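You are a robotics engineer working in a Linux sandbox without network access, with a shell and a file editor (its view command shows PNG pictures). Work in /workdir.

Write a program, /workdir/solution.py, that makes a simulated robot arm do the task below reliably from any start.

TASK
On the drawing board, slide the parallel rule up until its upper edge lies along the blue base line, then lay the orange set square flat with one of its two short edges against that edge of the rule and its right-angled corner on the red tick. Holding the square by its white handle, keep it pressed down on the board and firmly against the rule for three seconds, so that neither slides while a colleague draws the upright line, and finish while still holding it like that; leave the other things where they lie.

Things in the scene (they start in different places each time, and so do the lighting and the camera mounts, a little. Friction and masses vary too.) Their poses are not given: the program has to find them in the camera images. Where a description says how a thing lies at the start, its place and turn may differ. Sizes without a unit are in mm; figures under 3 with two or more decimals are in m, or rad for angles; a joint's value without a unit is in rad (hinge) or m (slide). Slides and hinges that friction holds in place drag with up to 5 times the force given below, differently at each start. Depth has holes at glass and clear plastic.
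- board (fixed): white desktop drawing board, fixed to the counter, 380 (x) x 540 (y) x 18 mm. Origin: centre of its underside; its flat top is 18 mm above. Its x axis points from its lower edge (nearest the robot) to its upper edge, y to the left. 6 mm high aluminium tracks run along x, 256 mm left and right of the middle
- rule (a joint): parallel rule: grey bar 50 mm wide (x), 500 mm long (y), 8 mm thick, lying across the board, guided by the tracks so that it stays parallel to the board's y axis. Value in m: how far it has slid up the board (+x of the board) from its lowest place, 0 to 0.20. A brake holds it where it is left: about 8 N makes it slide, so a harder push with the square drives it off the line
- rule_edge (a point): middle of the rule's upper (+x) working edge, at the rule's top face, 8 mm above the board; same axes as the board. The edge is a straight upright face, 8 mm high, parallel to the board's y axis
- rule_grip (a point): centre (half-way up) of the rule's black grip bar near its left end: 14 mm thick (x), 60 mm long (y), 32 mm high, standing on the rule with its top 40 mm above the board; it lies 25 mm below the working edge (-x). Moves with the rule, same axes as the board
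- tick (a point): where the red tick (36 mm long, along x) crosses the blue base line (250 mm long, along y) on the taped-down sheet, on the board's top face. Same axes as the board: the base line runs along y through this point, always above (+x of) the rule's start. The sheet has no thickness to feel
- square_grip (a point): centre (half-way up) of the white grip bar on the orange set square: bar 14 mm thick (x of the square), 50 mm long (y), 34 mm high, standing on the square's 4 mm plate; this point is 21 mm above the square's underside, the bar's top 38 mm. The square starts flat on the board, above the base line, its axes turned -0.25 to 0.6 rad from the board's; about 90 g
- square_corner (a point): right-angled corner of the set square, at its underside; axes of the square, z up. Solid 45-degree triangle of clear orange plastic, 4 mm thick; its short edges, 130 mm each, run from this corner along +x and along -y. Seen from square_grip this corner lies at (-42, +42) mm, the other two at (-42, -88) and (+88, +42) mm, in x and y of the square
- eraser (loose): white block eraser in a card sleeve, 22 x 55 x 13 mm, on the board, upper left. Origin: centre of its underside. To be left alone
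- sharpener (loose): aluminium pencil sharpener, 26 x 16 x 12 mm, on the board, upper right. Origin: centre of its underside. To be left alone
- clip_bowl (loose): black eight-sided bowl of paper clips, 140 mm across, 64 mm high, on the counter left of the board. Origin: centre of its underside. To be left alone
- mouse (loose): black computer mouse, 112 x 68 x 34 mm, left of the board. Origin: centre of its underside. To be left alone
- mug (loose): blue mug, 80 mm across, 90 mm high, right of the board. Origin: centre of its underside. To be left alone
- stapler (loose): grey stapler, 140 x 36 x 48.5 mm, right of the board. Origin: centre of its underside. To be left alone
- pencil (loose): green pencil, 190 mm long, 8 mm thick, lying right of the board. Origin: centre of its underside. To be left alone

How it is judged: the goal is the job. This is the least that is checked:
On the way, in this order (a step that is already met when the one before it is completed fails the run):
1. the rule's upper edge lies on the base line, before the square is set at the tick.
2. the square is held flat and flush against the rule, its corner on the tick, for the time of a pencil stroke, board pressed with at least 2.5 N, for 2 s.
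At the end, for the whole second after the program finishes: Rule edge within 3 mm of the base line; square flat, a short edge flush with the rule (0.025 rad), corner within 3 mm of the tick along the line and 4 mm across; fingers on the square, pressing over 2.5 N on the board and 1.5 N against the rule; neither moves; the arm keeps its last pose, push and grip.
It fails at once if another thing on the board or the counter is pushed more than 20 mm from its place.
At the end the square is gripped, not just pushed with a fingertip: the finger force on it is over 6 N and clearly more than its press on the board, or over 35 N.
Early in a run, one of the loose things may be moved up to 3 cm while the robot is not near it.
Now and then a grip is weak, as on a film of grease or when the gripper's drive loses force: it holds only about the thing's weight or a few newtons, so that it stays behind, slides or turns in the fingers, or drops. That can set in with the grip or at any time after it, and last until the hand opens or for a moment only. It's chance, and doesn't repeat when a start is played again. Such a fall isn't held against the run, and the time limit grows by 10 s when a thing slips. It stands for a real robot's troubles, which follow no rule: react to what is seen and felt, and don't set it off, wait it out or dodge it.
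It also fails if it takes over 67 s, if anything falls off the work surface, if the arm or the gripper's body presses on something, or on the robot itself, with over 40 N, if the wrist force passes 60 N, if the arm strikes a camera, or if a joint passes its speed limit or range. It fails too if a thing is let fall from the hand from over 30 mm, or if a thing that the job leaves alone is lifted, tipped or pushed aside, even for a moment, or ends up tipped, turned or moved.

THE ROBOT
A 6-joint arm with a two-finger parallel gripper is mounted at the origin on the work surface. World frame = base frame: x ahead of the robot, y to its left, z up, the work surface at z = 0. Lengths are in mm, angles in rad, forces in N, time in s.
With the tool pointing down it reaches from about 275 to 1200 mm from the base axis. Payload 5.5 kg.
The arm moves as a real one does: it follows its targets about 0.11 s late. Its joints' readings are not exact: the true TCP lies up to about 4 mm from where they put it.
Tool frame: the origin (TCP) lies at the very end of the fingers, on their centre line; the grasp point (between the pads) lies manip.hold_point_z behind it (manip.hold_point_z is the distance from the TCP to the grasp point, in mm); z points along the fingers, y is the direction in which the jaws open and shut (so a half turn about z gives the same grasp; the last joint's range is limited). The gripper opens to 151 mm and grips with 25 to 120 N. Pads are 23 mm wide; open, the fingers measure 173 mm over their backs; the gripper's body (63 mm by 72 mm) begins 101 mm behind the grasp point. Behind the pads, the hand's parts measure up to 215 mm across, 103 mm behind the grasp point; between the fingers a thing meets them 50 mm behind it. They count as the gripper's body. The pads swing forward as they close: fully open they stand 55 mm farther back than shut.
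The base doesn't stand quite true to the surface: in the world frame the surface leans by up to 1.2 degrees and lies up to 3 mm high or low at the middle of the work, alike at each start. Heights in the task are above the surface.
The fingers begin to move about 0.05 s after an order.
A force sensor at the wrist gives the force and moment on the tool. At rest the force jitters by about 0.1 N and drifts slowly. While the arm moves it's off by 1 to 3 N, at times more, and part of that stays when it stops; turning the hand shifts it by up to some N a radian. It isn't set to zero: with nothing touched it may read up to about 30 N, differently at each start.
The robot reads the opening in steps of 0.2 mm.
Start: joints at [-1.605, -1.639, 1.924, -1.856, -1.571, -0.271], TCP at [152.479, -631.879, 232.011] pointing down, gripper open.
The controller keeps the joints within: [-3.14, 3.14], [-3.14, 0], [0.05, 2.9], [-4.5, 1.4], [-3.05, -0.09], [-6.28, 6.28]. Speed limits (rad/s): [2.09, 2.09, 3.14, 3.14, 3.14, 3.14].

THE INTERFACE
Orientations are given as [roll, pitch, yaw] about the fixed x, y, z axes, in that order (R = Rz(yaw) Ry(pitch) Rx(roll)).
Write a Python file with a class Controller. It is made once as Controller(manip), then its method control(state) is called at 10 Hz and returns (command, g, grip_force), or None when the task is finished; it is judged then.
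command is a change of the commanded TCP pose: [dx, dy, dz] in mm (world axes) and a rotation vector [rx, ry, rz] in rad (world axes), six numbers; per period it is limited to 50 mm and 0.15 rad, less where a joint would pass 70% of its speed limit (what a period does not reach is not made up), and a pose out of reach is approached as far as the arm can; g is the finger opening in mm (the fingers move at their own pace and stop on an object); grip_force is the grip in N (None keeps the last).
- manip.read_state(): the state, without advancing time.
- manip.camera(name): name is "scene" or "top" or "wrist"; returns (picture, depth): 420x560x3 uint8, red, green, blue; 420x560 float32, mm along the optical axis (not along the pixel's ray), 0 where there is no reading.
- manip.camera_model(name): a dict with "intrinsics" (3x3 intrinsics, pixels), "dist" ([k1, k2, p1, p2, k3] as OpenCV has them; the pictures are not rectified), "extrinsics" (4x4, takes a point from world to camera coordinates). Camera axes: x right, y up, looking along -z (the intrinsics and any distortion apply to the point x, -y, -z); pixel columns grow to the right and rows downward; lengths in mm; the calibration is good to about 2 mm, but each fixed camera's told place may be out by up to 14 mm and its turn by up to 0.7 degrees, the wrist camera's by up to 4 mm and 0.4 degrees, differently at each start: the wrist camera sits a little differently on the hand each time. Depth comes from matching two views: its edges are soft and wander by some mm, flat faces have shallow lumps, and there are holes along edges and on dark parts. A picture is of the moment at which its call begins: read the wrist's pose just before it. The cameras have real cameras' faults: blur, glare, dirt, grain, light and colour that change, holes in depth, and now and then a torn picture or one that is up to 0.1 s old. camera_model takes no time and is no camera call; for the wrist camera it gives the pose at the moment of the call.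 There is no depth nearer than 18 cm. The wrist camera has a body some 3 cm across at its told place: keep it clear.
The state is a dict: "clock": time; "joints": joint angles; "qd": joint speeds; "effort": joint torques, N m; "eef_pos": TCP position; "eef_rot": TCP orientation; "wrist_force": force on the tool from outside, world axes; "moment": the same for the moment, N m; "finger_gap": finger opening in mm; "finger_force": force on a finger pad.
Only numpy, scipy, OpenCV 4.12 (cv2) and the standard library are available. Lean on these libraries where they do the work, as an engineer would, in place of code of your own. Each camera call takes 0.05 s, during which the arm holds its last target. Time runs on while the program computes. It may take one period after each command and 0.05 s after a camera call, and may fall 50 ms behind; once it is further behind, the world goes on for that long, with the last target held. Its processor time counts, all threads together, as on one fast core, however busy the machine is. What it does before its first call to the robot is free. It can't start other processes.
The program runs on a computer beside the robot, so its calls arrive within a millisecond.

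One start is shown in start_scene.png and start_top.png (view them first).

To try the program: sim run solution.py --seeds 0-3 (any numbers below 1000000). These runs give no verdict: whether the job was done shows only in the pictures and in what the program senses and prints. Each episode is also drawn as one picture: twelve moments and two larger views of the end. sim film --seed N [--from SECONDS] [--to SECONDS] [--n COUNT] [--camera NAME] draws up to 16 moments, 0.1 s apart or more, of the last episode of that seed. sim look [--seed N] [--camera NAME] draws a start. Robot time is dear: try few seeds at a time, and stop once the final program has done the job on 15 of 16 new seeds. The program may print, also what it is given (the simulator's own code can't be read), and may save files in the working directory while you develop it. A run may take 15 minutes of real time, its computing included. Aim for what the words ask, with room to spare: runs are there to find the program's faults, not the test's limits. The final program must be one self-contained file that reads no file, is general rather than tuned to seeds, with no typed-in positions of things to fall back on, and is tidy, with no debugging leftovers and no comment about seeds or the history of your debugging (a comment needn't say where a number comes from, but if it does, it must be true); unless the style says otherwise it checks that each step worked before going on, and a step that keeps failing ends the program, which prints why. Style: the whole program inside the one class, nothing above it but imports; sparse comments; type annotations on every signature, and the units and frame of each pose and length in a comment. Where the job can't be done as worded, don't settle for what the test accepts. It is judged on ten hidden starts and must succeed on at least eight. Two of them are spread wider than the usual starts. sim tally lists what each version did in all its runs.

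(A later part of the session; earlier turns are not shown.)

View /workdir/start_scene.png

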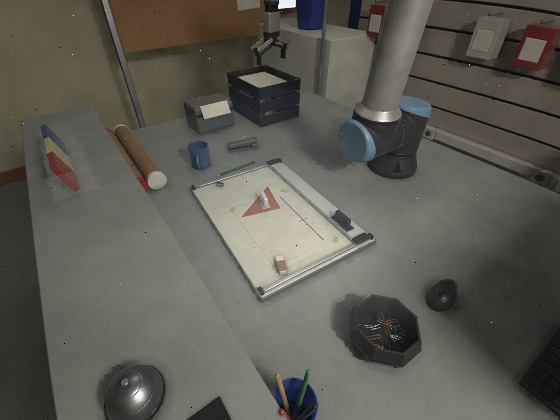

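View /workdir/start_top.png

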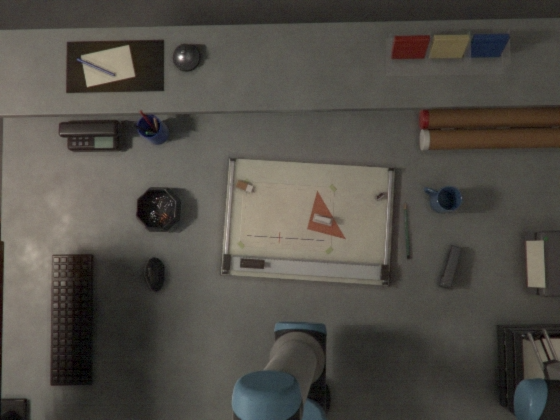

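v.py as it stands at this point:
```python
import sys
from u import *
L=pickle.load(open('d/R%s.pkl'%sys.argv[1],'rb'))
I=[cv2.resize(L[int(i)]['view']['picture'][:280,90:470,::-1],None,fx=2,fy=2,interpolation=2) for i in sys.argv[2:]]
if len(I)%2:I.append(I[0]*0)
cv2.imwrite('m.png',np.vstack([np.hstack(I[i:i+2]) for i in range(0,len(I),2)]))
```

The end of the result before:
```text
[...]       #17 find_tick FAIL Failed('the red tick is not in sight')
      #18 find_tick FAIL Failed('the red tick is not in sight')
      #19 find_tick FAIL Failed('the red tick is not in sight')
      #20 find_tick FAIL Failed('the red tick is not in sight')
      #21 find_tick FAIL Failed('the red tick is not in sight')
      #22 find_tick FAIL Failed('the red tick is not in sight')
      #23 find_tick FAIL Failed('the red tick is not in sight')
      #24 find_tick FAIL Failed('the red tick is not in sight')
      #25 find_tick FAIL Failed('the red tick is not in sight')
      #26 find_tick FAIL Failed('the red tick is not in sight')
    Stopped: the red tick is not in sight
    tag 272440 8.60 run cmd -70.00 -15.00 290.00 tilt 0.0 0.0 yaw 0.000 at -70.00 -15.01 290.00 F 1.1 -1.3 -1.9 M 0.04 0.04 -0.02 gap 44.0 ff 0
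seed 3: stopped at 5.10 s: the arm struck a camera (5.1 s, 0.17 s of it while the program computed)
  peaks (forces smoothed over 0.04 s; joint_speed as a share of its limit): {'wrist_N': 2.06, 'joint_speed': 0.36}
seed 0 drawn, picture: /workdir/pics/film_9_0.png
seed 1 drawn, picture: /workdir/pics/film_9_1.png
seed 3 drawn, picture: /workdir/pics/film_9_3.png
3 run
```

View /workdir/pics/film_9_3.png

```bash
cd /workdir; ls -la d; grep '#' d/T0.txt | grep -v FAIL; grep '#' d/T1.txt | grep -v FAIL; python3 v.py 1 2 6 13 20
```

View /workdir/m.png

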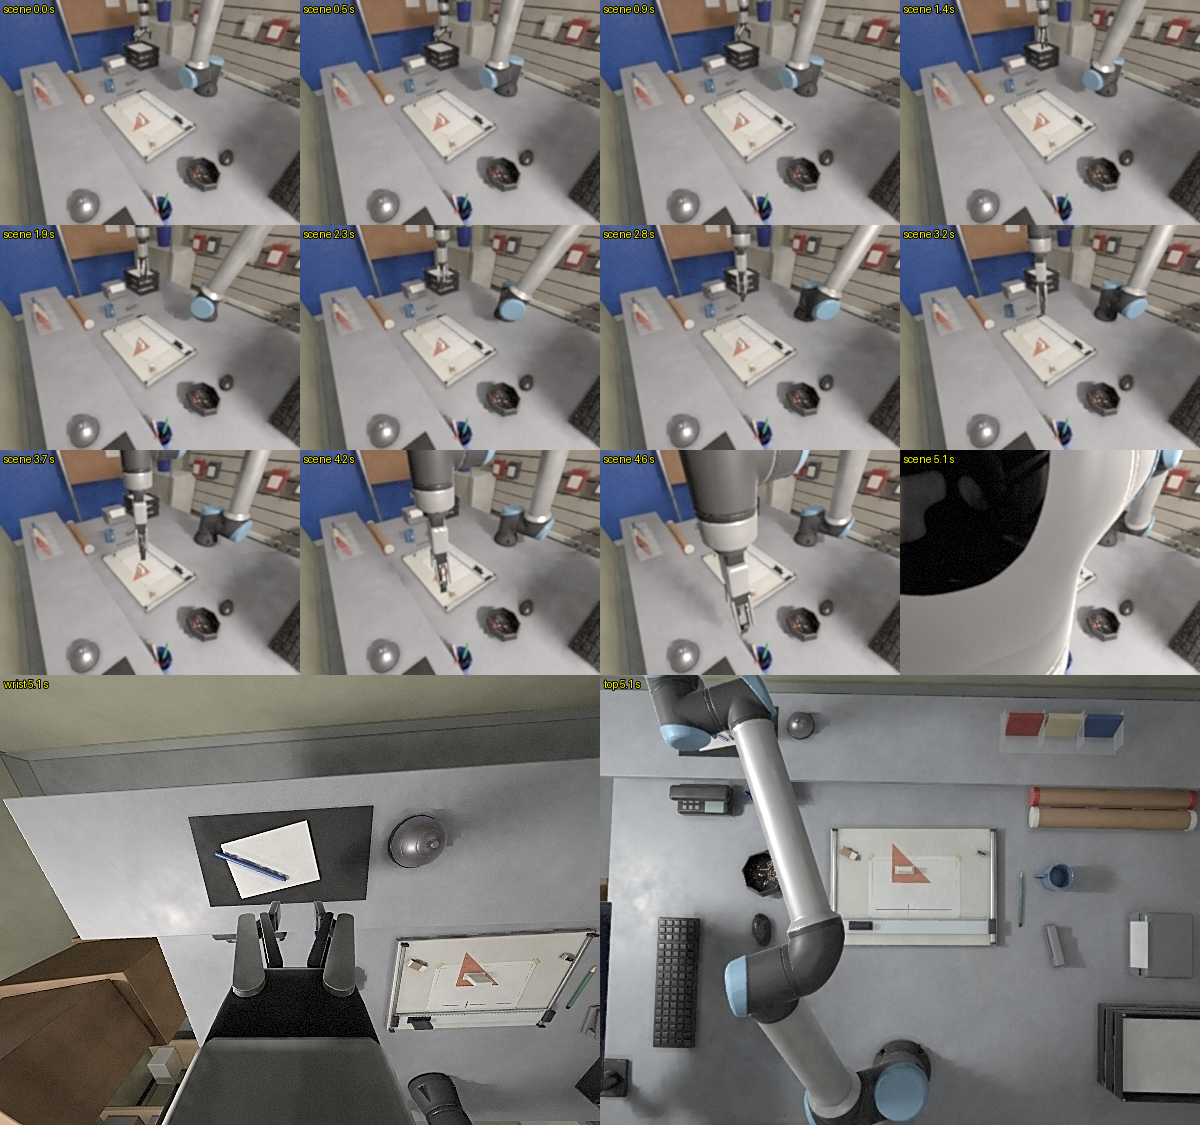

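```text
total 185260
drwxr-xr-x 2 agent agent     4096 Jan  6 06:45 .
drwxr-xr-x 4 agent agent     4096 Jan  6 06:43 ..
-rw-r--r-- 1 agent agent 67108864 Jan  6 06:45 R0.pkl
-rw-r--r-- 1 agent agent 44725217 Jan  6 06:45 R1.pkl
-rw-r--r-- 1 agent agent 54692654 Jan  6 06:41 R2.pkl
-rw-r--r-- 1 agent agent    30533 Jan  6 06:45 T0.txt
-rw-r--r-- 1 agent agent    12261 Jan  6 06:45 T1.txt
-rw-r--r-- 1 agent agent    50177 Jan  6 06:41 T2.txt
-rw-r--r-- 1 agent agent 18121242 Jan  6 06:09 e_15743651.pkl
-rw-r--r-- 1 agent agent  4940761 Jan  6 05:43 s0_1799214229773.pkl
  #0 find_board [ 550.   -130.     18.      0.      0.     -0.12] plane [0. 0. 0.]
  #1 find_board [ 550.   -130.     18.      0.      0.     -0.12] plane [0. 0. 0.]
  #9 find_line [-51.   0.] plane [  7.6  -11.11   1.82]
  #9 find_frame [ 550.    -130.      19.824   -0.012   -0.007   -0.12 ] plane [  7.6  -11.11   1.82]
  #10 find_line [-51.   0.] plane [  7.68 -11.24   1.84]
  #10 find_frame [ 550.    -130.      19.836   -0.012   -0.007   -0.12 ] plane [  7.68 -11.24   1.84]
  #11 find_line [-50.051   0.015] plane [ 0.61 -0.18 -0.23]
  #11 find_square [-9.046 92.131 -1.947] plane [ 0.61 -0.18 -0.23]
  #12 find_line [-50.055   0.015] plane [-0.15 -0.04 -0.23]
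  #12 find_square [-8.847 92.591 -1.947] plane [-0.15 -0.04 -0.23]
  #13 find_square [-7.875 91.829 -1.948] plane [ 2.97 -1.35 -0.76]
  #14 find_square [-7.814 91.81  -1.949] plane [ 2.85 -1.39 -0.75]
  #15 find_held_square [-7.767 90.519 -1.946 -2.422] plane [ 1.84 -1.2  -0.75]
  #15 find_hold [ -0.163  -1.234 -17.934] plane [ 1.84 -1.2  -0.75]
  #16 find_held_square [-7.823 90.544 -1.946 -2.496] plane [ 1.12 -0.93 -0.68]
  #16 find_hold [ -0.203  -1.251 -17.956] plane [ 1.12 -0.93 -0.68]
  #17 find_held_square [-8.243 90.655 -1.946 -2.873] plane [ 1.69 -0.93 -0.64]
  #17 find_hold [ -0.073  -1.256 -17.761] plane [ 1.69 -0.93 -0.64]
  #18 find_held_square [-8.379 90.652 -1.946 -2.817] plane [ 1.75 -1.   -0.64]
  #18 find_hold [ -0.048  -1.298 -17.691] plane [ 1.75 -1.   -0.64]
  #19 find_held_square [48.59  90.687 -1.946 -2.987] plane [ 1.03 -1.11 -0.51]
  #19 find_hold [ -0.055  -1.227 -17.693] plane [ 1.03 -1.11 -0.51]
  #20 find_held_square [48.645 90.694 -1.947 -3.013] plane [ 1.52 -1.1  -0.53]
  #20 find_hold [ -0.046  -1.215 -17.682] plane [ 1.52 -1.1  -0.53]
  #22 find_line [-50.046   0.006] plane [ 0.46  0.05 -0.21]
  #22 find_square [47.568 91.484 -1.944] plane [ 0.46  0.05 -0.21]
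  #23 find_line [-50.045   0.006] plane [ 0.19 -0.26 -0.23]
  #23 find_square [47.609 91.52  -1.945] plane [ 0.19 -0.26 -0.23]
  #0 find_board [585.    25.    18.     0.     0.     0.12] plane [0. 0. 0.]
  #1 find_board [585.    25.    18.     0.     0.     0.12] plane [0. 0. 0.]
  #2 find_line [-107.171   -0.004] plane [  1.96 -17.62  -0.64]
  #2 find_frame [585.     25.     17.361  -0.017  -0.003   0.116] plane [  1.96 -17.62  -0.64]
  #3 find_line [-107.197    0.011] plane [  2.19 -17.97  -0.67]
  #3 find_frame [585.     25.     17.332  -0.018  -0.003   0.131] plane [  2.19 -17.97  -0.67]
  #4 find_line [-104.924    0.001] plane [-0.35 -0.11 -0.06]
  #4 find_square [  99.427 -106.652    1.439] plane [-0.35 -0.11 -0.06]
  #5 find_line [-104.985   -0.008] plane [-0.21 -0.14 -0.04]
  #5 find_square [  99.418 -106.635    1.439] plane [-0.21 -0.14 -0.04]
```

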